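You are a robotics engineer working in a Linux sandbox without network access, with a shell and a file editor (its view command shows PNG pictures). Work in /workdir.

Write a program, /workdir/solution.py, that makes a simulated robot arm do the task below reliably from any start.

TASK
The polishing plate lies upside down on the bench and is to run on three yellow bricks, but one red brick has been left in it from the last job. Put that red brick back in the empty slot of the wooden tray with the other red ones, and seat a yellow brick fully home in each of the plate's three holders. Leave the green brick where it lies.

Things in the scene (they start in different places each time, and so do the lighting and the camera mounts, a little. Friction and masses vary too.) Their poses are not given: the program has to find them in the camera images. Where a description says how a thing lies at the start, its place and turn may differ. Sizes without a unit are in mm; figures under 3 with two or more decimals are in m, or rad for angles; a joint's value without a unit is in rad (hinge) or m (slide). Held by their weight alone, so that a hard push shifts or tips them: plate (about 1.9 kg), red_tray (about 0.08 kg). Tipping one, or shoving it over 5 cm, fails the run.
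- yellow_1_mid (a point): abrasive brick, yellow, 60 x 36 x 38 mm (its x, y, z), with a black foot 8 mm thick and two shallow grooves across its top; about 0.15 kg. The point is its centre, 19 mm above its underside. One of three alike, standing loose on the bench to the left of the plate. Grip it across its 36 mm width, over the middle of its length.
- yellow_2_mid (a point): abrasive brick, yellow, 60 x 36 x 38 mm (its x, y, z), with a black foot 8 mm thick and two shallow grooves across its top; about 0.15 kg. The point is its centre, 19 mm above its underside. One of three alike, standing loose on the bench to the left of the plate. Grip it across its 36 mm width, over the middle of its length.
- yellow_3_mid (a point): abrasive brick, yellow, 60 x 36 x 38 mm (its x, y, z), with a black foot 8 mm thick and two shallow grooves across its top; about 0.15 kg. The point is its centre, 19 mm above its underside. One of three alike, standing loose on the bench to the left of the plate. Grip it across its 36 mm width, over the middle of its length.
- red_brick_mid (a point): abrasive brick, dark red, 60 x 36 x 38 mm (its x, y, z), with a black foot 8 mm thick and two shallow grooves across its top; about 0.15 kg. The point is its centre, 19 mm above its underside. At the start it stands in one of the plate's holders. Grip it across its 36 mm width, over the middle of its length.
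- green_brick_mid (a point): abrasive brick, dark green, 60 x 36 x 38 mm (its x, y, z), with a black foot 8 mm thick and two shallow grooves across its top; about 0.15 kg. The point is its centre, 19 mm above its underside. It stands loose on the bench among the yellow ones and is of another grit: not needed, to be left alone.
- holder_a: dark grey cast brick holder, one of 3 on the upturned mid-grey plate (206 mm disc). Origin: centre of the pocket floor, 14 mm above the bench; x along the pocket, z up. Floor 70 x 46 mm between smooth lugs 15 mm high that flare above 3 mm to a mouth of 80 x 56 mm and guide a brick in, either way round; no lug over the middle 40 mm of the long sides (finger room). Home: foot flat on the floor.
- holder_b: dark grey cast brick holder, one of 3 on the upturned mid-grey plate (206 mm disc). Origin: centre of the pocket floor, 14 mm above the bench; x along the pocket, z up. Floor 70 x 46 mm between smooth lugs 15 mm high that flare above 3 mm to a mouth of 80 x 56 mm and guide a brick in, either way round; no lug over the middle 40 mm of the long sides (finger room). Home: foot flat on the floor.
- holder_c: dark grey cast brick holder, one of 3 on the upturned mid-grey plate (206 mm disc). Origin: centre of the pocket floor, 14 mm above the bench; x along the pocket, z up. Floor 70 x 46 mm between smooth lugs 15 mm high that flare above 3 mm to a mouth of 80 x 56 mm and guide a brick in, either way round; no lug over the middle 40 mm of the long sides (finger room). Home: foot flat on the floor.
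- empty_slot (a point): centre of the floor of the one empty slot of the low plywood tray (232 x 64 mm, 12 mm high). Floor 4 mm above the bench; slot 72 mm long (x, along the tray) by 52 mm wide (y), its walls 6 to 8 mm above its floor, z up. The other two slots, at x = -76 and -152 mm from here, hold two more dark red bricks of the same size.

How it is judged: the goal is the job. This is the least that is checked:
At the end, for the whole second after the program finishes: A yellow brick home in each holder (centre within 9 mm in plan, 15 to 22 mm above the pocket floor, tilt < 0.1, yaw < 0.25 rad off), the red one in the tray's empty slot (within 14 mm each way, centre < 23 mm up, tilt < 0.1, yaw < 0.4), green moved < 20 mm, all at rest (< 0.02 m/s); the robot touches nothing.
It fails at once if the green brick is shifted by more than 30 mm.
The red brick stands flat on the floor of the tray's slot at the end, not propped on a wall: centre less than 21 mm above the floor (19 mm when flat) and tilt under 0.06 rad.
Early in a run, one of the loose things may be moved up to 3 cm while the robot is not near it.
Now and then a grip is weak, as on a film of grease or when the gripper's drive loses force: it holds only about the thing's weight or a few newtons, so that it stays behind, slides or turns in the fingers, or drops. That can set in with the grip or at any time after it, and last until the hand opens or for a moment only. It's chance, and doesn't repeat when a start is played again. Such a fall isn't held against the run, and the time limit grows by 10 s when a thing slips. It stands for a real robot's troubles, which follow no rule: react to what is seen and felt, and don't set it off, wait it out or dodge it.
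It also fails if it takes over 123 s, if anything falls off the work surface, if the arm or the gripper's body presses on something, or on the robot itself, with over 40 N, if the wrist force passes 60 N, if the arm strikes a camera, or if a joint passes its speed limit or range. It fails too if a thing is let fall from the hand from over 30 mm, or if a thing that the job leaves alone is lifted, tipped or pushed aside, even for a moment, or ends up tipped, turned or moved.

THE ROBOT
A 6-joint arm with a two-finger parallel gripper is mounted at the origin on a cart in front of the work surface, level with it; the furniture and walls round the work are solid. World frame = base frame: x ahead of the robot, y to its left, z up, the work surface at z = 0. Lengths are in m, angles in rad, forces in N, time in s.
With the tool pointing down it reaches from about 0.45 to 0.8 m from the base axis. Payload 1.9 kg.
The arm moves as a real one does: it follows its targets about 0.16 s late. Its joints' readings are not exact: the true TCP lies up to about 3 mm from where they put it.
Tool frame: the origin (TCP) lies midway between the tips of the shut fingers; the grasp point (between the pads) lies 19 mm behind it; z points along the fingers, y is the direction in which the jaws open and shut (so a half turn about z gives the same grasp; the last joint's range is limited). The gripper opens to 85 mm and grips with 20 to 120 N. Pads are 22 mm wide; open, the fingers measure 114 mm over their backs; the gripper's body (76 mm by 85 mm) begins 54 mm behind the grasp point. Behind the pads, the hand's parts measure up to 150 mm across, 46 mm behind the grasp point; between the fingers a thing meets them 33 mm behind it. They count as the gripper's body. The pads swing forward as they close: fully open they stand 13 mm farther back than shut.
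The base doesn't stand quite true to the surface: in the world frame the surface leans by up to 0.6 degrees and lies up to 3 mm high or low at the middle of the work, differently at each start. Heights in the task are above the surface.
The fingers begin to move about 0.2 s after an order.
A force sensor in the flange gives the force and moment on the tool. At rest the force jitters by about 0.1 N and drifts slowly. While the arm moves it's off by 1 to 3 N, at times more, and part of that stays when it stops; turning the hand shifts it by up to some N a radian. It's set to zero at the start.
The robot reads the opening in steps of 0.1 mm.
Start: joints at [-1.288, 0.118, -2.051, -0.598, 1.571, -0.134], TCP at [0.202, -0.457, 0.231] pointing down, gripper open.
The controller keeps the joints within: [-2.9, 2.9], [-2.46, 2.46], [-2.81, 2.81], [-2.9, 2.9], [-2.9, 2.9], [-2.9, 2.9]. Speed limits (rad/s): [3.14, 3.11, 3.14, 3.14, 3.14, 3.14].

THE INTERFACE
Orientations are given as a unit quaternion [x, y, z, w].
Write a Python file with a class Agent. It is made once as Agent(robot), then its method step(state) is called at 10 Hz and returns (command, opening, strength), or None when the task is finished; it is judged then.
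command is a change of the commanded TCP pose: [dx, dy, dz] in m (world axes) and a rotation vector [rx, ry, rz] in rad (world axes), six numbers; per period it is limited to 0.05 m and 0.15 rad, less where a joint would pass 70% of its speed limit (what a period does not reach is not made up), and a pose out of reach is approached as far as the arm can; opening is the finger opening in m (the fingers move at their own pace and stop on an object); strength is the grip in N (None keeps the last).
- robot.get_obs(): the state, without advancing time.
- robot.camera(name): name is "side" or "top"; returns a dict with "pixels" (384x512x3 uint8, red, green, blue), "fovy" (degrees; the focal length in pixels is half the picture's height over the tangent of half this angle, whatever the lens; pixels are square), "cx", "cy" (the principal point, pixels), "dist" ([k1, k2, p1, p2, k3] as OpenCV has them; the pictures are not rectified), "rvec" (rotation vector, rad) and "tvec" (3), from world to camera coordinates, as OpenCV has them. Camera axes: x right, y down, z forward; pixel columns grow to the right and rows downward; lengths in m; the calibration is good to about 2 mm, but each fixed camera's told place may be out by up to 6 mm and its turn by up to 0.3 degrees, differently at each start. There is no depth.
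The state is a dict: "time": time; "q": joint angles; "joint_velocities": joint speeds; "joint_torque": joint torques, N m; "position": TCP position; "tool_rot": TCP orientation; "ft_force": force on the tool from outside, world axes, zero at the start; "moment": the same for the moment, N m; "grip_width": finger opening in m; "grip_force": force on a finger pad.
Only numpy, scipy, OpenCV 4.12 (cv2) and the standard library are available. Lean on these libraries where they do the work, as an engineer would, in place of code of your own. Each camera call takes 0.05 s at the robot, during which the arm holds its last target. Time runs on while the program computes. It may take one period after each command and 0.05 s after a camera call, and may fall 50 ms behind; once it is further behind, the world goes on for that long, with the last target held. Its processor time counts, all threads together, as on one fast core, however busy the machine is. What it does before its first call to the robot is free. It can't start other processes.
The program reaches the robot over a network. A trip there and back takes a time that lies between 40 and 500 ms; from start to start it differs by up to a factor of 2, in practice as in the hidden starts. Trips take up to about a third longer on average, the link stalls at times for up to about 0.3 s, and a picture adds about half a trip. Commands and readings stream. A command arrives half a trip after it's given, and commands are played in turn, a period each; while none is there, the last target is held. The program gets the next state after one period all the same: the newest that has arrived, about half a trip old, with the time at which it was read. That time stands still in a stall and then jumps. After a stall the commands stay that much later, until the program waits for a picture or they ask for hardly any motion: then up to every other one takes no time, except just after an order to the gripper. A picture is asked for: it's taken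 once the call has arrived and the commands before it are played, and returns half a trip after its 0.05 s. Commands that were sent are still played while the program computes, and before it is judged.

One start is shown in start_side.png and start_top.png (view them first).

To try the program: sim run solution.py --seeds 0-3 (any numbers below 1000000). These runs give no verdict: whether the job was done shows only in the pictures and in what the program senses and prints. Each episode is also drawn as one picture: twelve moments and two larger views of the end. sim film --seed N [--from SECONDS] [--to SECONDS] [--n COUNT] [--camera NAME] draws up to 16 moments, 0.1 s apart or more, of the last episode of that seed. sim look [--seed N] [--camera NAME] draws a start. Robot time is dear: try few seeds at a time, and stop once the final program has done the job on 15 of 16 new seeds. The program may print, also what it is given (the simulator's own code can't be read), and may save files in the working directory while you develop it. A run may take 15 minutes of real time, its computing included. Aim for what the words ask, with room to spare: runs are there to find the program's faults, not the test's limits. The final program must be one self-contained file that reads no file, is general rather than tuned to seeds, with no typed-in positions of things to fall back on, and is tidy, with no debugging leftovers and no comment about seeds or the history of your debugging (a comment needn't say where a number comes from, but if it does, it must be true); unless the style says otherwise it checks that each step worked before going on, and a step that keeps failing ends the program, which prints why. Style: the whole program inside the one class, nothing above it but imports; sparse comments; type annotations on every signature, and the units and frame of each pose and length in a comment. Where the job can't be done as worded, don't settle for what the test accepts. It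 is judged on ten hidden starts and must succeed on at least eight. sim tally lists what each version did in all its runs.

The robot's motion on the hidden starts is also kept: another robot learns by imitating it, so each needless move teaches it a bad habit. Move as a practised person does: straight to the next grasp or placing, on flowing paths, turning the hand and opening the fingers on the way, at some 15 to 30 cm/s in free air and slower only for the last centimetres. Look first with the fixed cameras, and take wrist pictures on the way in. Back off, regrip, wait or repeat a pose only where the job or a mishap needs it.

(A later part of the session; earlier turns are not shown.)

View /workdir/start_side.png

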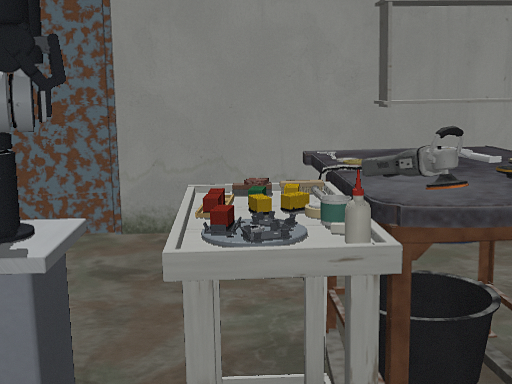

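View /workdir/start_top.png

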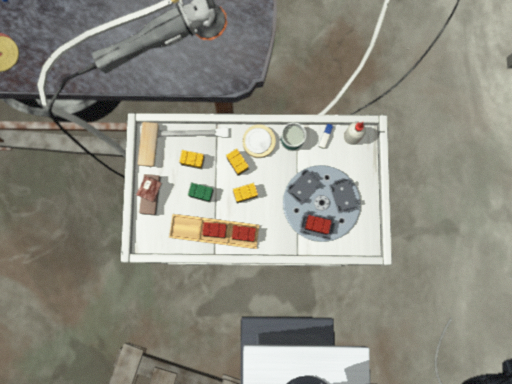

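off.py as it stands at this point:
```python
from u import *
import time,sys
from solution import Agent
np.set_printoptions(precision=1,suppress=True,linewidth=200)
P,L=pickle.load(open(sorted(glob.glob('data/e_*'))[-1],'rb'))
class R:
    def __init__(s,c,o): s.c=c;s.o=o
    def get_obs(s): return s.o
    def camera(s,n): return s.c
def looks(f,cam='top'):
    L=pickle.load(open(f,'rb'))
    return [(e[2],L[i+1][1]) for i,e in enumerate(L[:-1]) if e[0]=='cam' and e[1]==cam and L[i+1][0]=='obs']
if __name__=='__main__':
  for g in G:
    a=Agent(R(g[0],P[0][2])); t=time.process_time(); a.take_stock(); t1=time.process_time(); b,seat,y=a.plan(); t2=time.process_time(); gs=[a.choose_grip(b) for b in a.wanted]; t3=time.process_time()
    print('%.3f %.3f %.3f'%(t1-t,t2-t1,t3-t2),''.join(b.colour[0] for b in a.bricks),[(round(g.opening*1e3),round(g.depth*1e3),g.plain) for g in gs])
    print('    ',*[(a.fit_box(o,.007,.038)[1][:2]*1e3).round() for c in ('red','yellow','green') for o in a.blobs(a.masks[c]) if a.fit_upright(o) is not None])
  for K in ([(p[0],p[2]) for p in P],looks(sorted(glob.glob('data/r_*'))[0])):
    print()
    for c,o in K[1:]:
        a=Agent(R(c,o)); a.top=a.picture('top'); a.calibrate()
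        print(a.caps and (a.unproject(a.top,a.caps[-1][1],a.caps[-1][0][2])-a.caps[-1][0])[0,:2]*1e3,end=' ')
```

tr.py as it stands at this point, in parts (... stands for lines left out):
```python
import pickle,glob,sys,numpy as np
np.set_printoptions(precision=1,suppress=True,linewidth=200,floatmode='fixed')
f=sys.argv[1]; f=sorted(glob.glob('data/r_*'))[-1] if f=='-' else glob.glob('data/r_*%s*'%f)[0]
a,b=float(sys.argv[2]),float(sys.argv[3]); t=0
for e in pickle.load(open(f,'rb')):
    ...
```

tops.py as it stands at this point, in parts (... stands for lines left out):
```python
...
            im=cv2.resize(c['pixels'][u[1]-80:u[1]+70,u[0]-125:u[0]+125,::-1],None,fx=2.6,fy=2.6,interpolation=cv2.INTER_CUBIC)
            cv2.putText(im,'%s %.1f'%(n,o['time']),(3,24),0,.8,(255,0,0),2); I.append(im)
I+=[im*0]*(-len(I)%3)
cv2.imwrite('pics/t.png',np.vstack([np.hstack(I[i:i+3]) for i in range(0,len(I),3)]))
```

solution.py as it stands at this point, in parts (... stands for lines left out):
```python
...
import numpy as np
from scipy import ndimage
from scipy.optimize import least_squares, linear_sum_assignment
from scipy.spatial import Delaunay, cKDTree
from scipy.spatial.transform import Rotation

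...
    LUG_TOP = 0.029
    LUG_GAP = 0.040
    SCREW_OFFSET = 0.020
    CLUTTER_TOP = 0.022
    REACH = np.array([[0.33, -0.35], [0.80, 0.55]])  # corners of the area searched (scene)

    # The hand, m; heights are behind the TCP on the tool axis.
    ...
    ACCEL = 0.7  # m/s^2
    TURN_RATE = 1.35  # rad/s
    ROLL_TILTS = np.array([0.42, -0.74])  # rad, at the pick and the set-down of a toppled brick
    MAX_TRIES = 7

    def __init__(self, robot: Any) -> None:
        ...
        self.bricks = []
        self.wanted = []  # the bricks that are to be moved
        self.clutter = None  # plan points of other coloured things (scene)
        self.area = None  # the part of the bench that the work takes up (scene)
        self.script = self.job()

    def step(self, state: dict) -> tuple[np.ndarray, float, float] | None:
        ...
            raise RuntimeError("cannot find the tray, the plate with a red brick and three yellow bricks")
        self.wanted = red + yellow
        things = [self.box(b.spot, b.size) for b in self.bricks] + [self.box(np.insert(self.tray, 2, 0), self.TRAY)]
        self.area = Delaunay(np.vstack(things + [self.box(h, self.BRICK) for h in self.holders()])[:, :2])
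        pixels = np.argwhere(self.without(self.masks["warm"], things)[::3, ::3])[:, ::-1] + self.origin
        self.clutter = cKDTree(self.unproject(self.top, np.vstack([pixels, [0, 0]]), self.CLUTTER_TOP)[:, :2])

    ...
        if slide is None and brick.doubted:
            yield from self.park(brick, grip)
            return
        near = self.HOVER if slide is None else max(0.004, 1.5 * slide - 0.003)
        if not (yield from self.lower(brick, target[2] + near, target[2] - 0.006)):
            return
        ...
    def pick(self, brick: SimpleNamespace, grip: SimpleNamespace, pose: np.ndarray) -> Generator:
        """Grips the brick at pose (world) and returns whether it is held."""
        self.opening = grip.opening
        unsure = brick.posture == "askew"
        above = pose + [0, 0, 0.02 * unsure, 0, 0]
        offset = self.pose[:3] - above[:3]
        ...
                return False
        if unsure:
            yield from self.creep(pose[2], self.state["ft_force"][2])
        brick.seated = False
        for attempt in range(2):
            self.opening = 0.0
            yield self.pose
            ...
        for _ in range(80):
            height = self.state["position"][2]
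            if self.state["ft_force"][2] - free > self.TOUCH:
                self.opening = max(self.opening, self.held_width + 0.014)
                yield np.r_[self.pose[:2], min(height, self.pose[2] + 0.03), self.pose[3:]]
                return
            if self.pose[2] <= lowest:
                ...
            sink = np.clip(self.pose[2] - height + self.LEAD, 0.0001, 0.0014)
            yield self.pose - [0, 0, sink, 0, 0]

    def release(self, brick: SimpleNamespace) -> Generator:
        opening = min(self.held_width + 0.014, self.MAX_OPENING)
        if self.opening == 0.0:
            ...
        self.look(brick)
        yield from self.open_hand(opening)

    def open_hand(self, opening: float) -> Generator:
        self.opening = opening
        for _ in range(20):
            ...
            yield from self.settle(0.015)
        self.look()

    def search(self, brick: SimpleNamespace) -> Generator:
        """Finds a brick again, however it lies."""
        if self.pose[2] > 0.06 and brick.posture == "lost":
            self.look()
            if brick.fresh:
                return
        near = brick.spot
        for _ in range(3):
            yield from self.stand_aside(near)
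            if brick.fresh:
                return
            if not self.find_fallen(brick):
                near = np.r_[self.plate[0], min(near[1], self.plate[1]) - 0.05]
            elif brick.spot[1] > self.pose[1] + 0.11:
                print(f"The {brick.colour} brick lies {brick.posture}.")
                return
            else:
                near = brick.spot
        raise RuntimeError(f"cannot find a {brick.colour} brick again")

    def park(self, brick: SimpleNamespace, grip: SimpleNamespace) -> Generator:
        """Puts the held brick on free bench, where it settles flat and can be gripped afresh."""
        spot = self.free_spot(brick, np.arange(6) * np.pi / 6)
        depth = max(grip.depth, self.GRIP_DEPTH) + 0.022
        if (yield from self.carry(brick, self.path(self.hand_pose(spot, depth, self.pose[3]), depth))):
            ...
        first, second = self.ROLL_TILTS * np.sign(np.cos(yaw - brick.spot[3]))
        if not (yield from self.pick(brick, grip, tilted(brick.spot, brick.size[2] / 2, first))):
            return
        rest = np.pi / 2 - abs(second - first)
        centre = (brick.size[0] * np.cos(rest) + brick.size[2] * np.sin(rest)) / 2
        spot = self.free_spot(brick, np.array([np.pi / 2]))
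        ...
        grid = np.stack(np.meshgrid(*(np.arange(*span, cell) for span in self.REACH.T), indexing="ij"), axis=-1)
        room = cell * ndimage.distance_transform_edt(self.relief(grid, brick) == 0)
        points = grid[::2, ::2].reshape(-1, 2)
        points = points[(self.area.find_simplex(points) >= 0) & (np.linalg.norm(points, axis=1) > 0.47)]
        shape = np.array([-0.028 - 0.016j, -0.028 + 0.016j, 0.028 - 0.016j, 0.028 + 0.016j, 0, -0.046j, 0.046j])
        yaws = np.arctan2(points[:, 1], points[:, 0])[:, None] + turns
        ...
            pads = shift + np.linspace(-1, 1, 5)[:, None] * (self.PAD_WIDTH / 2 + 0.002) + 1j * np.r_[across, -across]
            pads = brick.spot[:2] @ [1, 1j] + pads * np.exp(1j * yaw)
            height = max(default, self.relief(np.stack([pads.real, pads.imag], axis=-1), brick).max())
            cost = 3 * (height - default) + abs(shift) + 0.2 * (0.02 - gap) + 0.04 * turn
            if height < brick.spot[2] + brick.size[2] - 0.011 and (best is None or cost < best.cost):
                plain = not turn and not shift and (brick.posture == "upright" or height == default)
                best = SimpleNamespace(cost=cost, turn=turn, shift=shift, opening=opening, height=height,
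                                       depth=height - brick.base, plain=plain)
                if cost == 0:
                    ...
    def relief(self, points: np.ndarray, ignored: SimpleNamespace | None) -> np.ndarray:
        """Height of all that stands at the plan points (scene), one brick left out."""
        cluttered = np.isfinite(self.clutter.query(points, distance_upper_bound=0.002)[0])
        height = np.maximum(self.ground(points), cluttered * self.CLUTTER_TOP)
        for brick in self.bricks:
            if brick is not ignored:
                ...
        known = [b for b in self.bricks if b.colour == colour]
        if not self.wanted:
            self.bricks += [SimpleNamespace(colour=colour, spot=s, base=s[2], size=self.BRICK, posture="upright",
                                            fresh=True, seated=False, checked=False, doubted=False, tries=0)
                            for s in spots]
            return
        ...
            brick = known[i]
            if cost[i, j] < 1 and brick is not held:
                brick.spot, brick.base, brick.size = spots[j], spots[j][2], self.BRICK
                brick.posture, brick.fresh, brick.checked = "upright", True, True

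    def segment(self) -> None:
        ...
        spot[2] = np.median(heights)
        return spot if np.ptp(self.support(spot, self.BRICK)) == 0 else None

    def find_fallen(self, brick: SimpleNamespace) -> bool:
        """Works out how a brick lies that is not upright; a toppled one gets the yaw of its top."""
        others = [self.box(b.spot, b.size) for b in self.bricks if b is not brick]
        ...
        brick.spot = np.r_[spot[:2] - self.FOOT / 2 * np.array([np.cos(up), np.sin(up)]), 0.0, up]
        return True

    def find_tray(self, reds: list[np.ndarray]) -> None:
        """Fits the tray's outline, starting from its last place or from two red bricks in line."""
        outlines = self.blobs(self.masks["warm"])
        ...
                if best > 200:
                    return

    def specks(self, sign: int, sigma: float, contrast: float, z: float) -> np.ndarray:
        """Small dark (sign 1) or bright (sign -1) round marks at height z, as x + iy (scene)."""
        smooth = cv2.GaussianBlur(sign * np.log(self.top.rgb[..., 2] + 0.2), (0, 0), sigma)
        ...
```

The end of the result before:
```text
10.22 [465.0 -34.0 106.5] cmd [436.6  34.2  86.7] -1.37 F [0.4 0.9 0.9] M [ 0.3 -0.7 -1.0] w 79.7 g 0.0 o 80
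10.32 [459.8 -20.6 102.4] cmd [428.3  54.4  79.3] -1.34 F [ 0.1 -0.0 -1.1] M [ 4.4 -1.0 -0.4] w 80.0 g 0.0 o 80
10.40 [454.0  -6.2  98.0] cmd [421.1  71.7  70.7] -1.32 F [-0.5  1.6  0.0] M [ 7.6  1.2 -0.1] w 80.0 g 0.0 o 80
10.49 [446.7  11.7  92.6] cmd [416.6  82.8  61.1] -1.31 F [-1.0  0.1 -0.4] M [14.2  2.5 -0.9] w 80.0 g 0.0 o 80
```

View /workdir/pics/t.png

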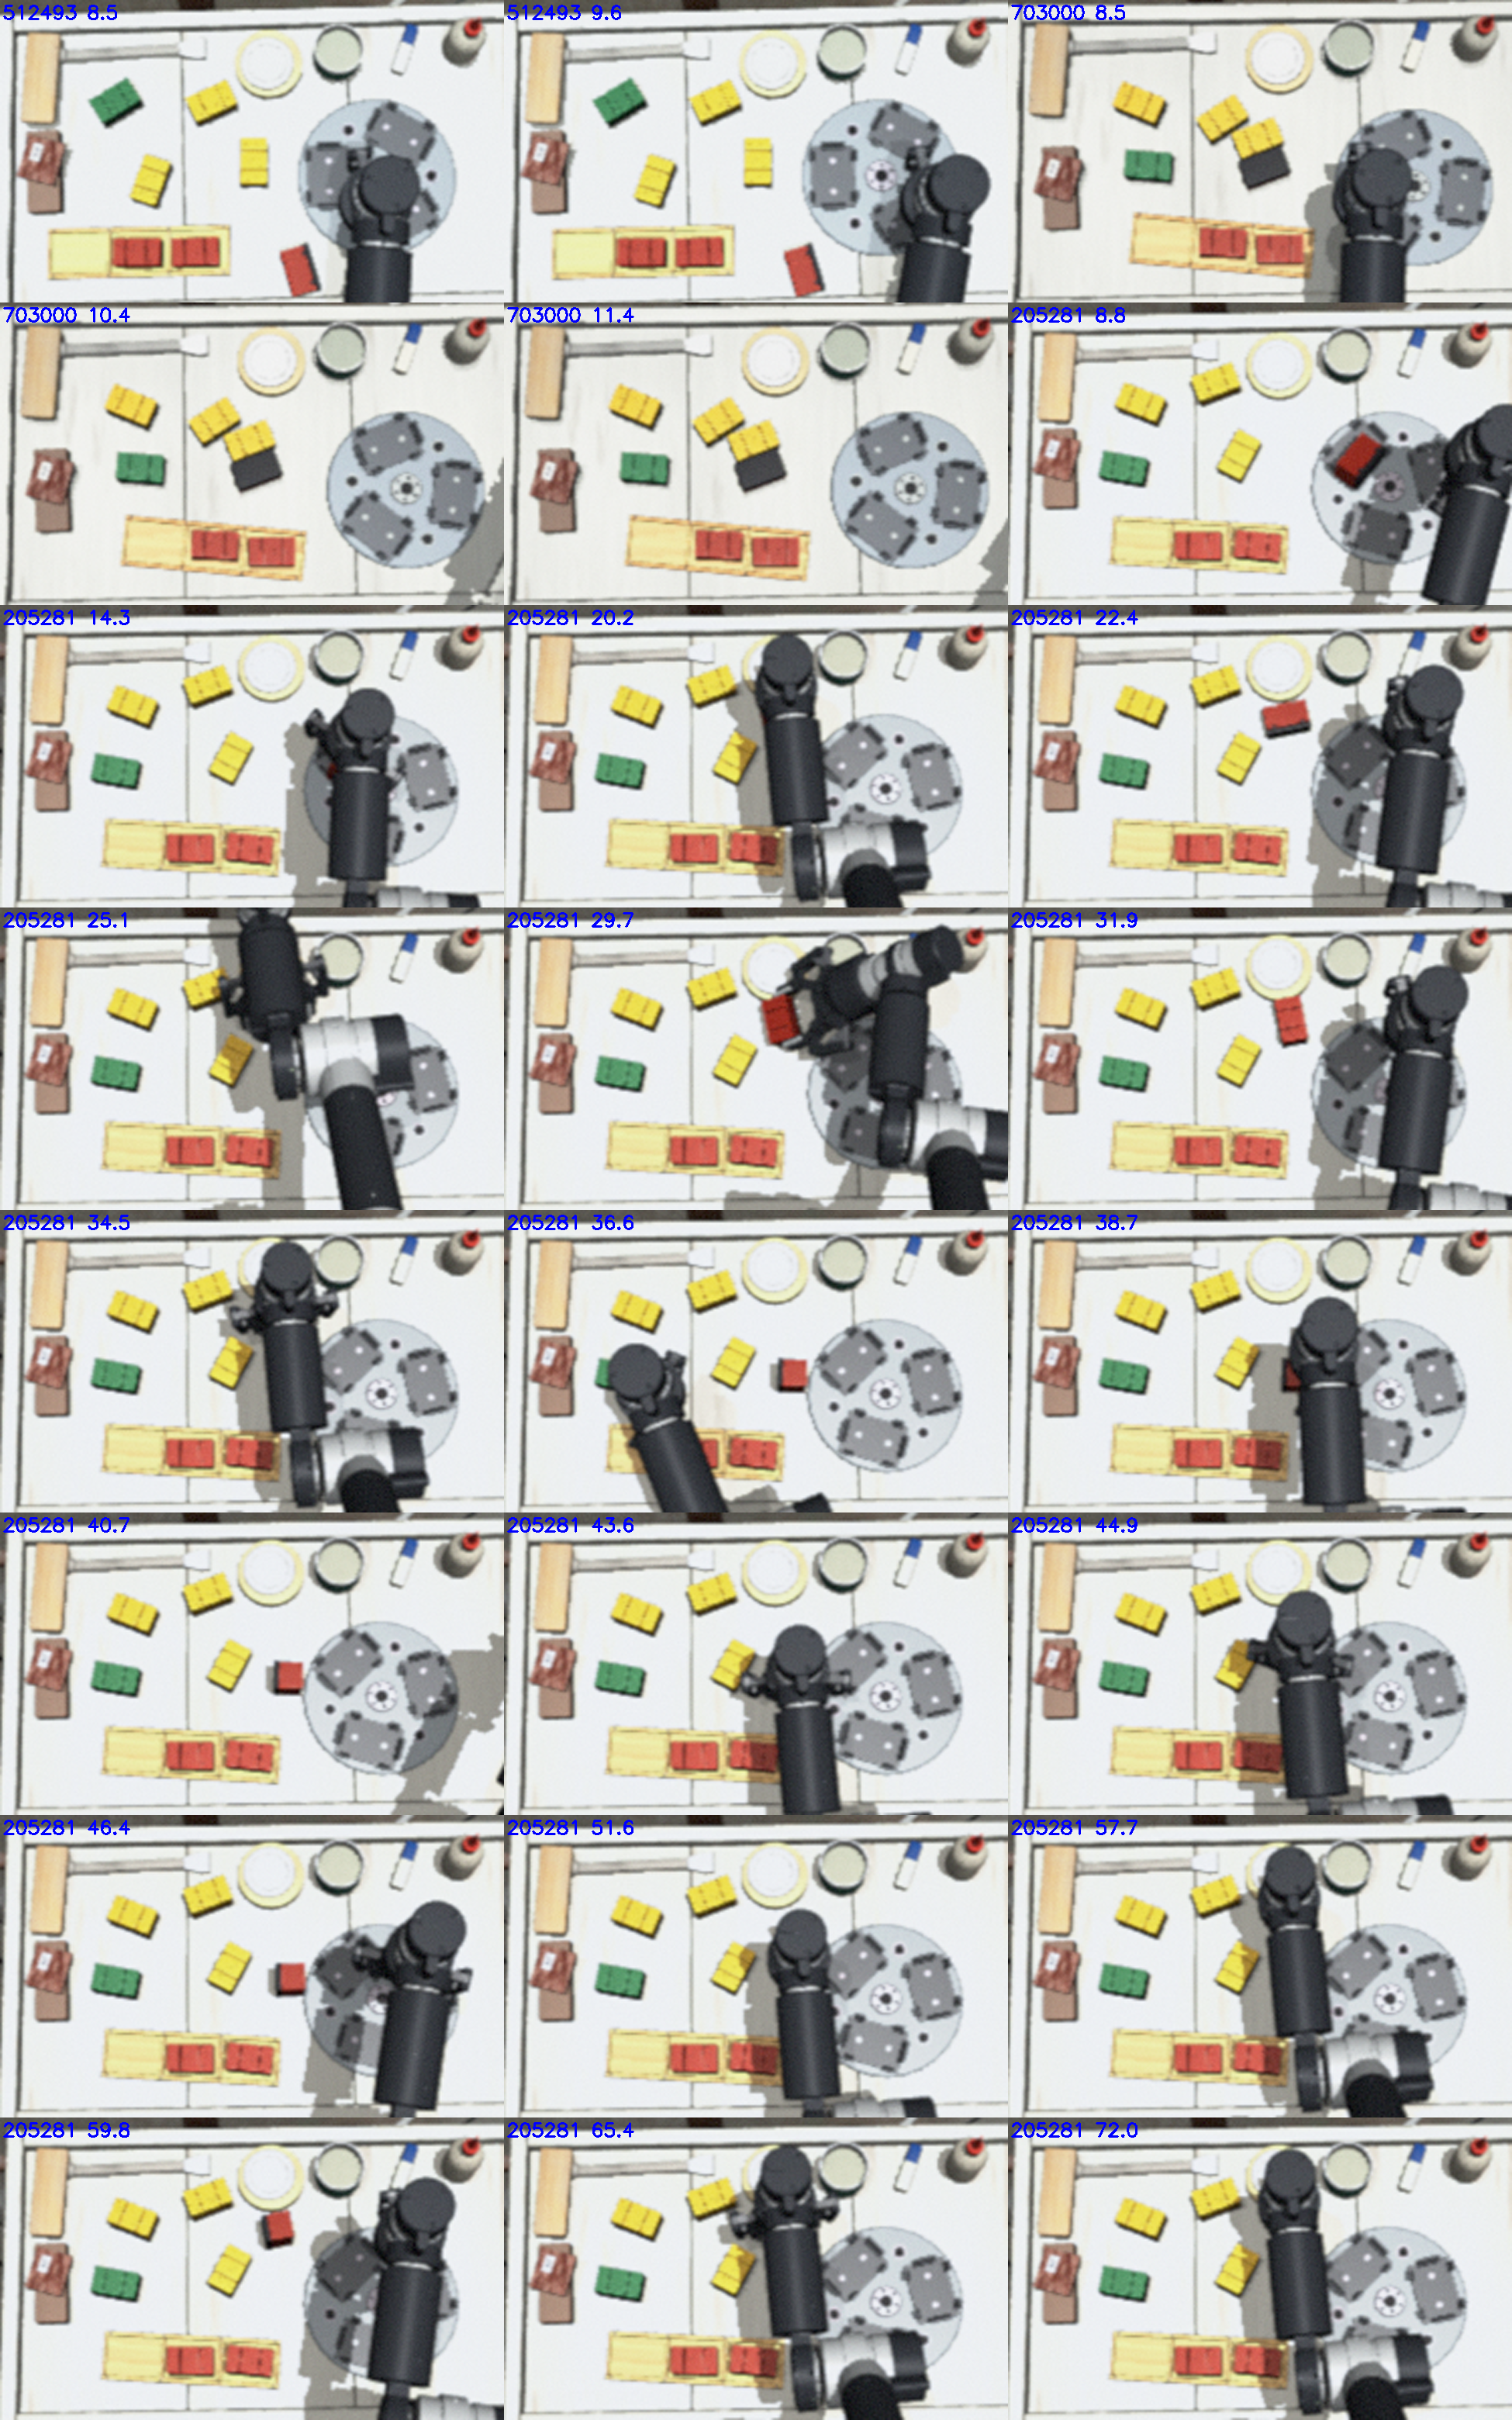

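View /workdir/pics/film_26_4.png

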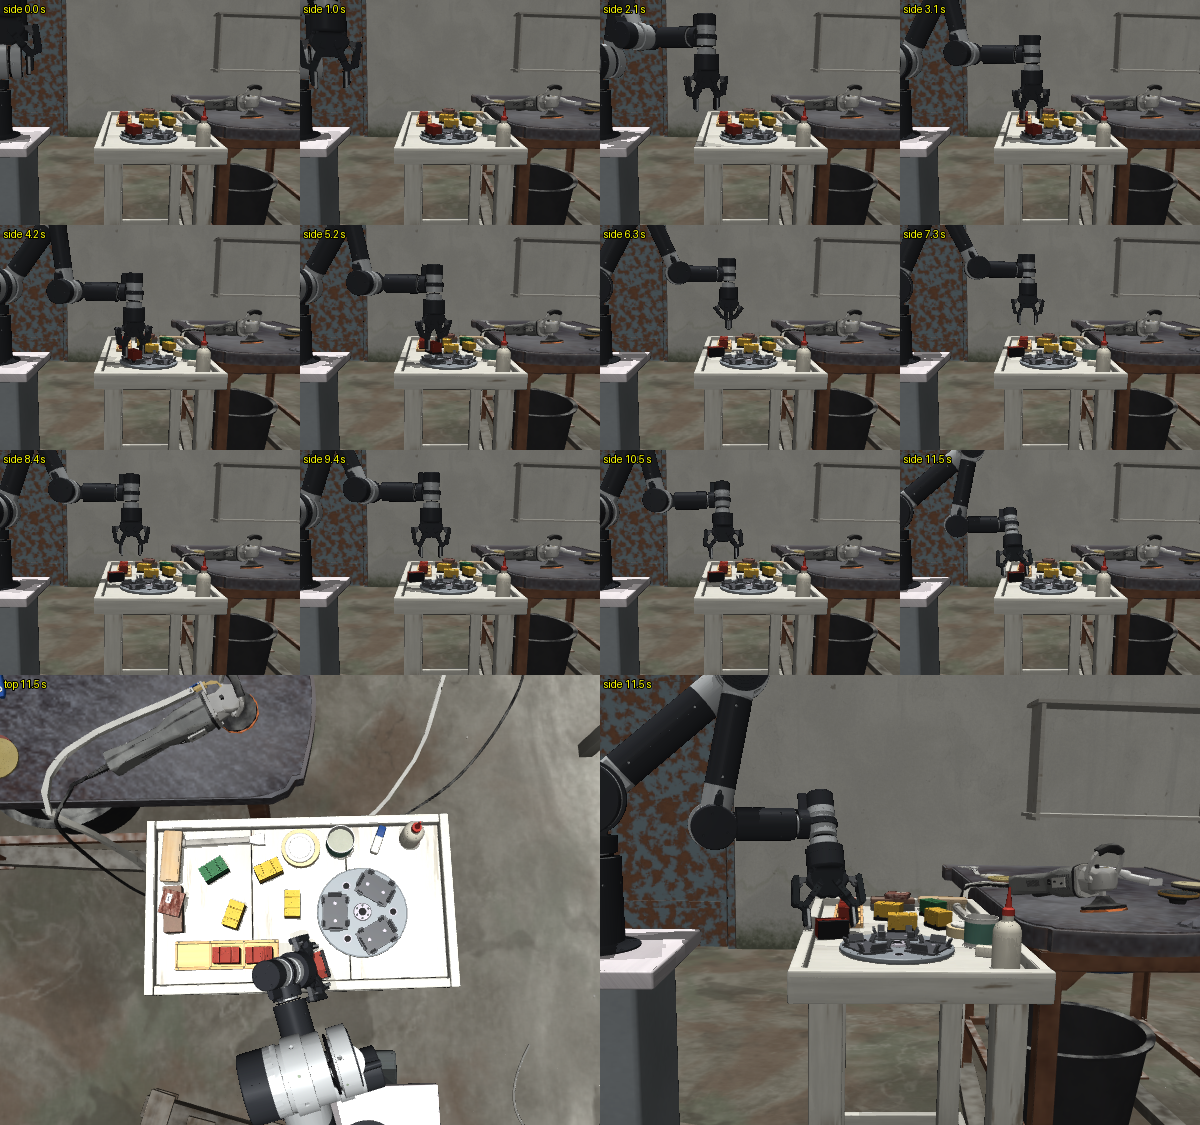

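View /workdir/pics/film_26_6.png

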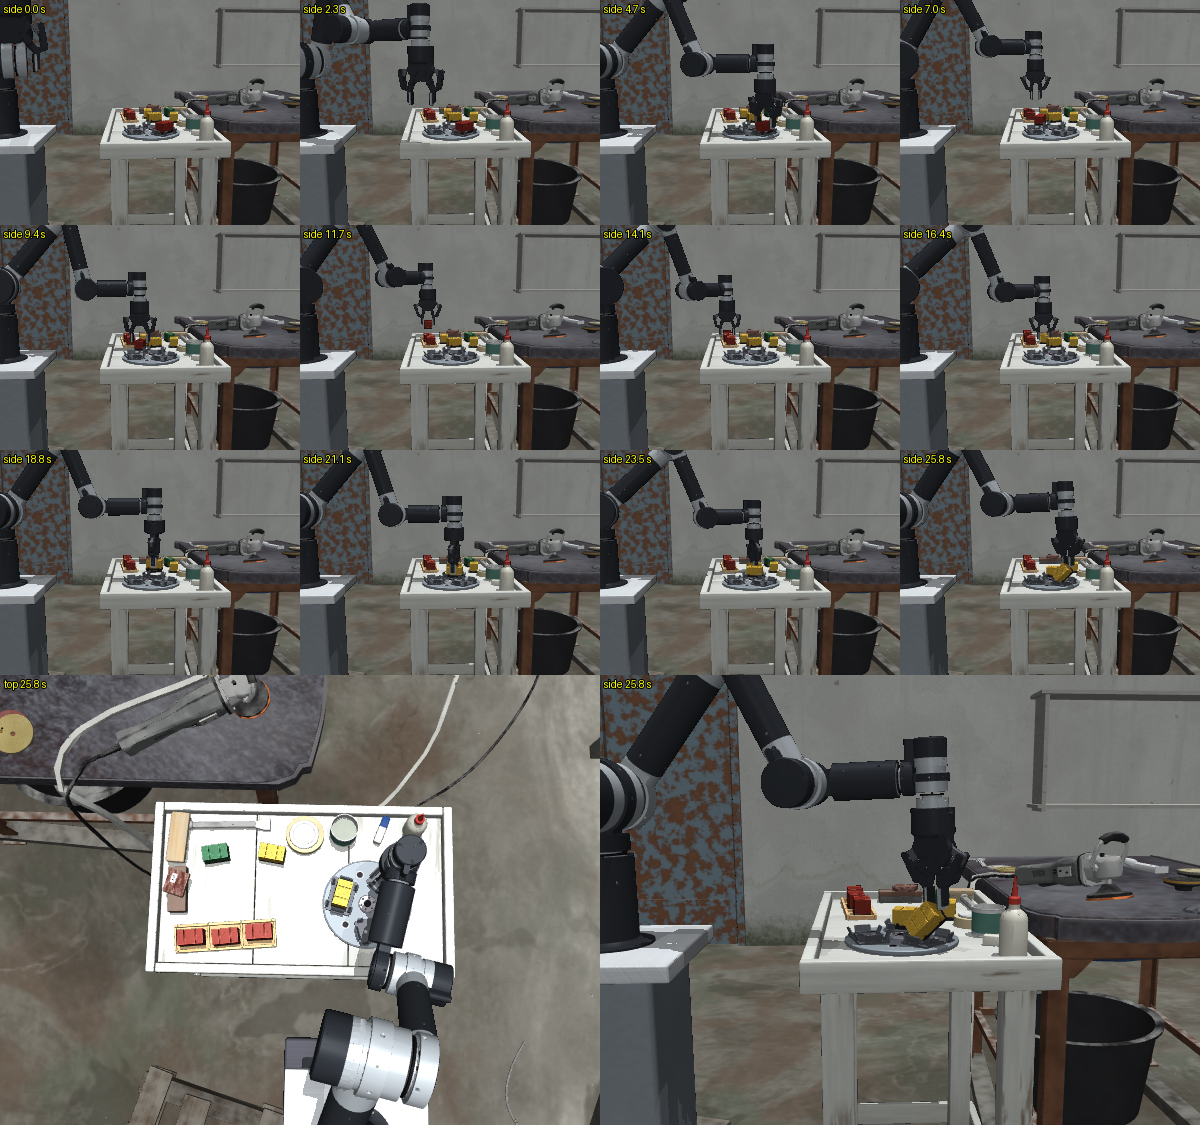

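```bash
cd /workdir; python3 - <<'E'
s=open('solution.py').read()
def rep(a,b):
    global s
    assert s.count(a)==1,a
    s=s.replace(a,b)
def between(a,b,new):
    global s
    i=s.index(a); j=s.index(b,i); s=s[:i]+new+s[j:]
rep("import Delaunay, cKDTree","import cKDTree")
rep("    CLUTTER_TOP = 0.022\n","    CLUTTER_TOP = 0.022  # also of the bench's raised rim\n    RIM_WIDTH = 0.025\n")
rep("        self.area = None  # the part of the bench that the work takes up (scene)\n",
"        self.bench = None  # [x, y, yaw] (scene)\n        self.bench_size = None  # m, inside its rim\n        self.far_side = None  # x (scene) beyond which the work does not reach\n")
rep('''        self.area = Delaunay(np.vstack(things + [self.box(h, self.BRICK) for h in self.holders()])[:, :2])
''','''        self.far_side = max(b.spot[0] for b in self.bricks)
        self.find_bench()
''')
rep('''        height = np.maximum(self.ground(points)''','''        cluttered |= np.any(abs(self.relative(points, self.bench)) > self.bench_size / 2, axis=-1)
        height = np.maximum(self.ground(points)''')
rep("points[(self.area.find_simplex(points) >= 0) & (np.linalg.norm(points, axis=1) > 0.47)]","points[(points[:, 0] < self.far_side - 0.03) & (np.linalg.norm(points, axis=1) > 0.47)]")
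rep("    def specks(",'''    def find_bench(self) -> None:
        """Fits a rectangle to the white bench."""
        white = cv2.morphologyEx((self.top.rgb.mean(axis=2) > 0.72).astype(np.uint8), cv2.MORPH_CLOSE, np.ones((3, 3)))
        white = cv2.morphologyEx(white, cv2.MORPH_OPEN, np.ones((6, 6)))
        outline = max(cv2.findContours(white, cv2.RETR_EXTERNAL, cv2.CHAIN_APPROX_NONE)[0], key=len)
        plan = self.unproject(self.top, outline, self.CLUTTER_TOP)[:, :2]
        centre, sides, angle = cv2.minAreaRect((plan * 1000).astype(np.float32))
        self.bench = np.r_[np.array(centre) / 1000, np.radians(angle)]
        self.bench_size = np.array(sides) / 1000 - 2 * self.RIM_WIDTH

    def specks(''')
between("    def find_fallen(","    def find_tray(",'''    def match_brick(self, brick: SimpleNamespace, near: np.ndarray, ways: list[str]) -> SimpleNamespace:
        """Best fit of the brick, lying flat on the bench in one of these ways, near a plan point (scene).

        A brick on its side or end gets the yaw in which its top points, one on its back the yaw of its width.
        """
        others = [self.box(b.spot, b.size - [0.008, 0.008, 0]) for b in self.bricks if b is not brick and b.fresh]
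        tint = self.without(self.masks[brick.colour], others)
        maps = cv2.GaussianBlur(np.dstack([tint, tint | self.masks["black"]]).astype(np.float32), (0, 0), 1.5)
        anchor = 3 * (self.project(self.top, np.r_[near, 0] + np.vstack([np.zeros(3), 0.05 * np.eye(3)])) - self.origin)
        axes = (anchor[1:] - anchor[0]) / 0.05
        edge = np.linspace(-0.7, 0.7, 4)
        square = np.r_[1 + 1j * edge, -1 + 1j * edge, edge + 1j, edge - 1j]
        fits = []
        for way in ways:
            size = self.BRICK[{"foot": [0, 1, 2], "side": [2, 0, 1], "end": [2, 1, 0], "back": [1, 0, 2]}[way]]
            foot = self.FOOT * (way in ("side", "end"))
            # Rings of probes just inside and outside the coloured face and the whole silhouette.
            cut, grow, z = np.array([(foot, -0.0025, size[2]), (foot, 0.0025, size[2]), (foot, 0.0025, size[2] - 0.018),
                                     (0, -0.0025, size[2]), (0, 0.003, size[2]), (0, 0.003, 0)]).T[..., None]
            rings = cut / 2 + square.real * ((size[0] - cut) / 2 + grow) + 1j * square.imag * (size[1] / 2 + grow)
            best = np.zeros(3)
            for step, count, turn, turns in ((0.004, 7, np.pi / 12, 12), (0.001, 4, 0.035, 5)):
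                grid = np.mgrid[-count:count + 1, -count:count + 1, -turns:turns + 1].reshape(3, -1).T
                tried = best + grid * [step, step, turn]
                probes = (tried[:, :2] @ [1, 1j])[:, None, None] + np.exp(1j * tried[:, 2, None, None]) * rings
                pixels = anchor[0] + np.stack(np.broadcast_arrays(probes.real, probes.imag, z), axis=-1) @ axes
                seen = self.sample(maps, pixels.reshape(len(tried), -1, 2)).reshape(*probes.shape, 2).clip(0, 1)
                face = 1 - seen[:, 0, :, 0] if way == "back" else seen[:, 0, :, 0]
                score = (face + seen[:, 3, :, 1] + 2 - seen[:, 1:3, :, 0].min(axis=1)
                         - seen[:, 4:, :, 1].min(axis=1)).mean(axis=1) / 4
                best = tried[np.argmax(score)]
            fits.append(SimpleNamespace(score=score.max(), way=way, size=size, spot=np.r_[near + best[:2], 0, best[2]]))
        return fits[np.argmax([fit.score for fit in fits])]

    def find_nudged(self, fallen: SimpleNamespace) -> None:
        """Follows the loose bricks that a fallen one has pushed against something."""
        for brick in self.bricks:
            if brick is not fallen and not brick.fresh and brick.posture == "upright" and brick.spot[2] == 0:
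                fit = self.match_brick(brick, brick.spot[:2], ["foot"])
                brick.unsure = True
                if fit.score > 0.8:
                    brick.spot = fit.spot

    def find_fallen(self, brick: SimpleNamespace) -> bool:
        """Works out where and how a brick lies that is not seen standing clear; False if it is not seen."""
        others = [self.box(b.spot, b.size) for b in self.bricks if b is not brick]
        for name in (brick.colour, "black"):
            for outline in sorted(self.blobs(self.without(self.masks[name], others)), key=len, reverse=True):
                plan = self.unproject(self.top, outline, self.CLUTTER_TOP)[:, :2]
                centre = (plan.min(axis=0) + plan.max(axis=0)) / 2
                off_bench = np.any(abs(self.relative(centre, self.bench)) > self.bench_size / 2)
                if off_bench or len(outline) > 120 or np.median(self.clutter.query(plan)[0]) < 0.003:
                    continue
                fit = self.match_brick(brick, centre, ["back"] if name == "black" else ["foot", "side", "end"])
                if fit.score > 0.86 and self.support(fit.spot, fit.size).max() == 0:
                    brick.spot, brick.size, brick.base = fit.spot, fit.size, 0.0
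                    brick.posture = "upright" if fit.way == "foot" else "toppled"
                elif name == "black":
                    continue
                else:
                    heights = self.support(*self.fit_box(outline, self.PLATE_TOP, self.BRICK[2])[:2])
                    brick.spot, size, _ = self.fit_box(outline, heights.mean(), self.BRICK[2])
                    brick.size, brick.base = np.clip(size, self.BRICK[2], self.BRICK[0]), heights.min()
                    brick.posture = "askew"
                brick.checked = brick.unsure = True
                return True
        return False

''')
rep("checked=False, doubted=False, tries=0)","checked=False, doubted=False, unsure=False,\n                                            blocked=None, tries=0)")
rep('''brick.posture, brick.fresh, brick.checked = "upright", True, True''','''brick.posture, brick.fresh, brick.checked, brick.unsure = "upright", True, True, False''')
between("    def search(","    def park(",'''    def search(self, brick: SimpleNamespace) -> Generator:
        """Finds a brick again, however it lies."""
        brick.posture, near = "lost", brick.spot
        if self.pose[1] > near[1] + 0.1:
            self.look()
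            if brick.fresh:
                self.find_nudged(brick)
                return
        for _ in range(3):
            yield from self.stand_aside(near)
            self.find_nudged(brick)
            if brick.fresh:
                return
            if not self.find_fallen(brick):
                near = np.array([self.plate[0], min(near[1], self.plate[1] - 0.06)])
            elif brick.spot[1] > self.pose[1] + 0.11:
                print(f"The {brick.colour} brick lies {brick.posture}.")
                return
            else:
                brick.posture, near = "lost", brick.spot
        raise RuntimeError(f"cannot find a {brick.colour} brick again")

''')
between("        unsure = brick.posture","        brick.seated = False\n",'''        above = pose.copy()
        if brick.unsure:
            around = brick.spot[:2] + np.mgrid[-6:7, -6:7].reshape(2, -1).T * 0.01
            above[2] = self.relief(around, None).max() + 0.008 * (brick.posture == "askew")
        offset = self.pose - above
        if offset[2] > 0 and np.linalg.norm(offset[:2]) < 0.02 and abs(offset[3]) < 0.2:
            route = self.descent(above)
        else:
            route = self.path(above, self.GRIP_DEPTH)
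        blocked = False
        for point in [*route, above]:
            yield point
            blocked = self.state["ft_force"][2] > 12 and self.state["position"][2] < above[2] + 0.05
            if blocked:
                yield np.r_[self.pose[:2], self.state["position"][2], self.pose[3:]]
                break
        if brick.unsure and not blocked:
            yield from self.creep(pose[2], self.state["ft_force"][2])
            blocked = self.pose[2] > pose[2] + 0.008
        if blocked:
            print(f"The fingers met something on the way to a {brick.colour} brick.")
            brick.posture, brick.blocked = "lost", grip.turn
            return False
        brick.blocked = None
''')
rep('''                self.opening = max(self.opening, self.held_width + 0.014)
                yield np.r_[self.pose[:2], min(height, self.pose[2] + 0.03), self.pose[3:]]''','''                if self.held_width:
                    self.opening = self.release_opening()
                yield np.r_[self.pose[:2], height + 0.002 * (not self.held_width), self.pose[3:]]''')
rep("range(80)","range(100)")
between("    def release(","    def open_hand(",'''    def release_opening(self) -> float:
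        return min(self.held_width + 0.014, self.MAX_OPENING)

    def release(self, brick: SimpleNamespace) -> Generator:
        if self.opening == 0.0:
            self.opening = self.release_opening()
            yield self.pose
        self.held_width, brick.checked = 0.0, False
        self.look(brick)
        yield from self.open_hand(self.opening)

''')
rep("+ 0.04 * turn\n","+ 0.04 * turn + (turn == brick.blocked)\n")
rep("height == default)\n","height < default + 0.001)\n")
rep('''        rest = np.pi / 2''','''        if abs(self.held_width - brick.size[1]) > 0.0014:
            yield from self.open_hand(grip.opening)
            brick.posture, brick.blocked = "lost", grip.turn
            return
        rest = np.pi / 2''')
rep("        near = self.HOVER if slide is None else max(0.004, 1.5 * slide - 0.003)","        firm = self.state[\"grip_force\"] > self.STRENGTH / 2\n        near = max(0.004, 1.5 * slide - 0.003) if firm and slide is not None else self.HOVER")
rep("MAX_TRIES = 7","MAX_TRIES = 8")
open('solution.py','w').write(s)
E
cat > fall.py <<'E'
from off import *
I=[]
for n,t in [('512493',9.6),('703000',10.4),('205281',8.8),('205281',22.4),('205281',31.9),('205281',36.6),('205281',40.7),('205281',46.4),('205281',59.8)]:
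    K=looks(glob.glob('data/r_*%s*'%n)[0]); r=R(*K[0]); a=Agent(r); a.take_stock()
    r.c,r.o=K[2]; a.look()
    r.c,r.o=min(K,key=lambda k:abs(k[1]['time']-t)); b=a.wanted[0]; b.posture='lost'; a.look()
    t0=time.process_time(); a.find_nudged(b); ok=a.find_fallen(b); t0=time.process_time()-t0
    print(n,t,b.fresh,ok,b.posture,b.size*1e3,'%.2f'%t0,[(w,round(a.match_brick(b,b.spot[:2],[w]).score,2)) for w in ('foot','side','end','back')],a.bench*1e3,a.bench_size*1e3)
    try: g=a.choose_grip(b); print('   ',g); a.pose[:2]=b.spot[:2]; fs=a.free_spot(b,np.array([np.pi/2]))
    except Exception as e: print(e)
    im=cv2.resize((a.top.rgb[...,::-1]*255).astype('u1'),None,fx=3,fy=3,interpolation=cv2.INTER_CUBIC)
    def poly(c,col): cv2.polylines(im,[cv2.convexHull(((a.project(a.top,c)*3+1)*16).astype('i4'))],True,col,1,cv2.LINE_AA,4)
    for k in a.bricks: poly(a.box(k.spot,k.size,k.size[2]),(255,0,0))
    poly(a.box(np.insert(a.bench,2,0),np.r_[a.bench_size,0]),(0,200,0)); poly(a.box(fs,a.BRICK),(255,0,255))
    p=(a.project(a.top,[b.spot[:3]+[0,0,b.size[2]],b.spot[:3]+[.04*np.cos(b.spot[3]),.04*np.sin(b.spot[3]),b.size[2]]])*3+1).astype(int); cv2.arrowedLine(im,p[0],p[1],(255,255,0),1)
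    I.append(im[330:830,370:1180])
cv2.imwrite('pics/t.png',np.vstack([np.hstack(I[i:i+3]) for i in range(0,9,3)]))
for g in G:
    a=Agent(R(g[0],P[0][2])); a.take_stock(); print(a.bench*1e3,a.bench_size*1e3,end=';')
E
python3 fall.py | sed 's/np.float[0-9]*//g'
```

View /workdir/pics/t.png

```text
512493 9.6 False True upright [60. 36. 38.] 0.33 [('foot', (0.93)), ('side', (0.92)), ('end', (0.82)), ('back', (0.8))] [ 548.1  129.  1565.9] [644.7 345.1]
    namespace(cost=(0.0), turn=0, shift=0.0, opening=(0.055999999999999994), height=(0.012), depth=(0.012), plain=True)
703000 10.4 False True toppled [36. 60. 38.] 0.35 [('foot', (0.73)), ('side', (0.73)), ('end', (0.7)), ('back', (0.98))] [555.2 116.3   3.2] [344.1 621.2]
    namespace(cost=(0.0), turn=0, shift=0.0, opening=(0.08), height=(0.012), depth=(0.012), plain=np.True_)
205281 8.8 False True askew [60. 38. 38.] 0.28 [('foot', (0.84)), ('side', (0.8)), ('end', (0.82)), ('back', (0.79))] [ 546.9  127.9 1565.4] [643.1 355.5]
    namespace(cost=(0.0029999999999999923), turn=0, shift=0.0, opening=(0.066), height=(0.029), depth=(0.015000000000000001), plain=np.True_)
205281 22.4 False True toppled [38. 60. 36.] 0.26 [('foot', (0.93)), ('side', (0.97)), ('end', (0.88)), ('back', (0.79))] [ 546.9  127.9 1565.4] [643.1 355.5]
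    namespace(cost=(0.002), turn=0, shift=0.0, opening=(0.06999999999999999), height=(0.012), depth=(0.012), plain=np.True_)
205281 31.9 True True upright [60. 36. 38.] 0.31 [('foot', (0.98)), ('side', (0.91)), ('end', (0.88)), ('back', (0.75))] [ 546.9  127.9 1565.4] [643.1 355.5]
    namespace(cost=(0.0), turn=0, shift=0.0, opening=(0.055999999999999994), height=(0.012), depth=(0.012), plain=True)
205281 36.6 False True toppled [38. 36. 60.] 0.38 [('foot', (0.77)), ('side', (0.77)), ('end', (0.93)), ('back', (0.8))] [ 546.9  127.9 1565.4] [643.1 355.5]
    namespace(cost=(0.0), turn=0, shift=0.0, opening=(0.055999999999999994), height=(0.012), depth=(0.012), plain=np.True_)
205281 40.7 False True toppled [38. 36. 60.] 0.24 [('foot', (0.77)), ('side', (0.78)), ('end', (0.93)), ('back', (0.8))] [ 546.9  127.9 1565.4] [643.1 355.5]
    namespace(cost=(0.0), turn=0, shift=0.0, opening=(0.055999999999999994), height=(0.012), depth=(0.012), plain=np.True_)
205281 46.4 False True toppled [38. 36. 60.] 0.28 [('foot', (0.77)), ('side', (0.77)), ('end', (0.94)), ('back', (0.8))] [ 546.9  127.9 1565.4] [643.1 355.5]
    namespace(cost=(0.0), turn=0, shift=0.0, opening=(0.055999999999999994), height=(0.012), depth=(0.012), plain=np.True_)
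205281 59.8 False True toppled [38. 36. 60.] 0.27 [('foot', (0.77)), ('side', (0.79)), ('end', (0.91)), ('back', (0.8))] [ 546.9  127.9 1565.4] [643.1 355.5]
    namespace(cost=(0.029999999999999995), turn=0, shift=0.0, opening=(0.055999999999999994), height=(0.022), depth=(0.022), plain=np.False_)
[556.6 129.8   4.5] [357.5 648.2];[555.4 122.8   1.9] [356.1 645.3];[ 557.4  128.3 1567. ] [647.3 350.1];[ 552.5  135.4 1570.4] [644.3 349.7];[ 548.1  129.  1565.9] [644.7 345.1];[ 546.9  127.9 1565.4] [643.1 355.5];[556.4 125.6   2.6] [348.9 648.2];[555.2 116.3   3.2] [344.1 621.2];[ 561.1  129.7 1568.6] [645.3 345. ];[ 551.8  130.7 1569.7] [645.5 355.7];[543.5 126.9  17.1] [354.3 648.1];[ 547.5  125.7 1569.7] [646.2 357.7];[547.5 134.1   8.1] [358.3 647. ];[ 552.   130.9 1567.2] [645.9 355.5];[ 561.8  130.  1569.6] [647. 354.];[ 547.8  131.8 1567.5] [645.3 355.5];
```

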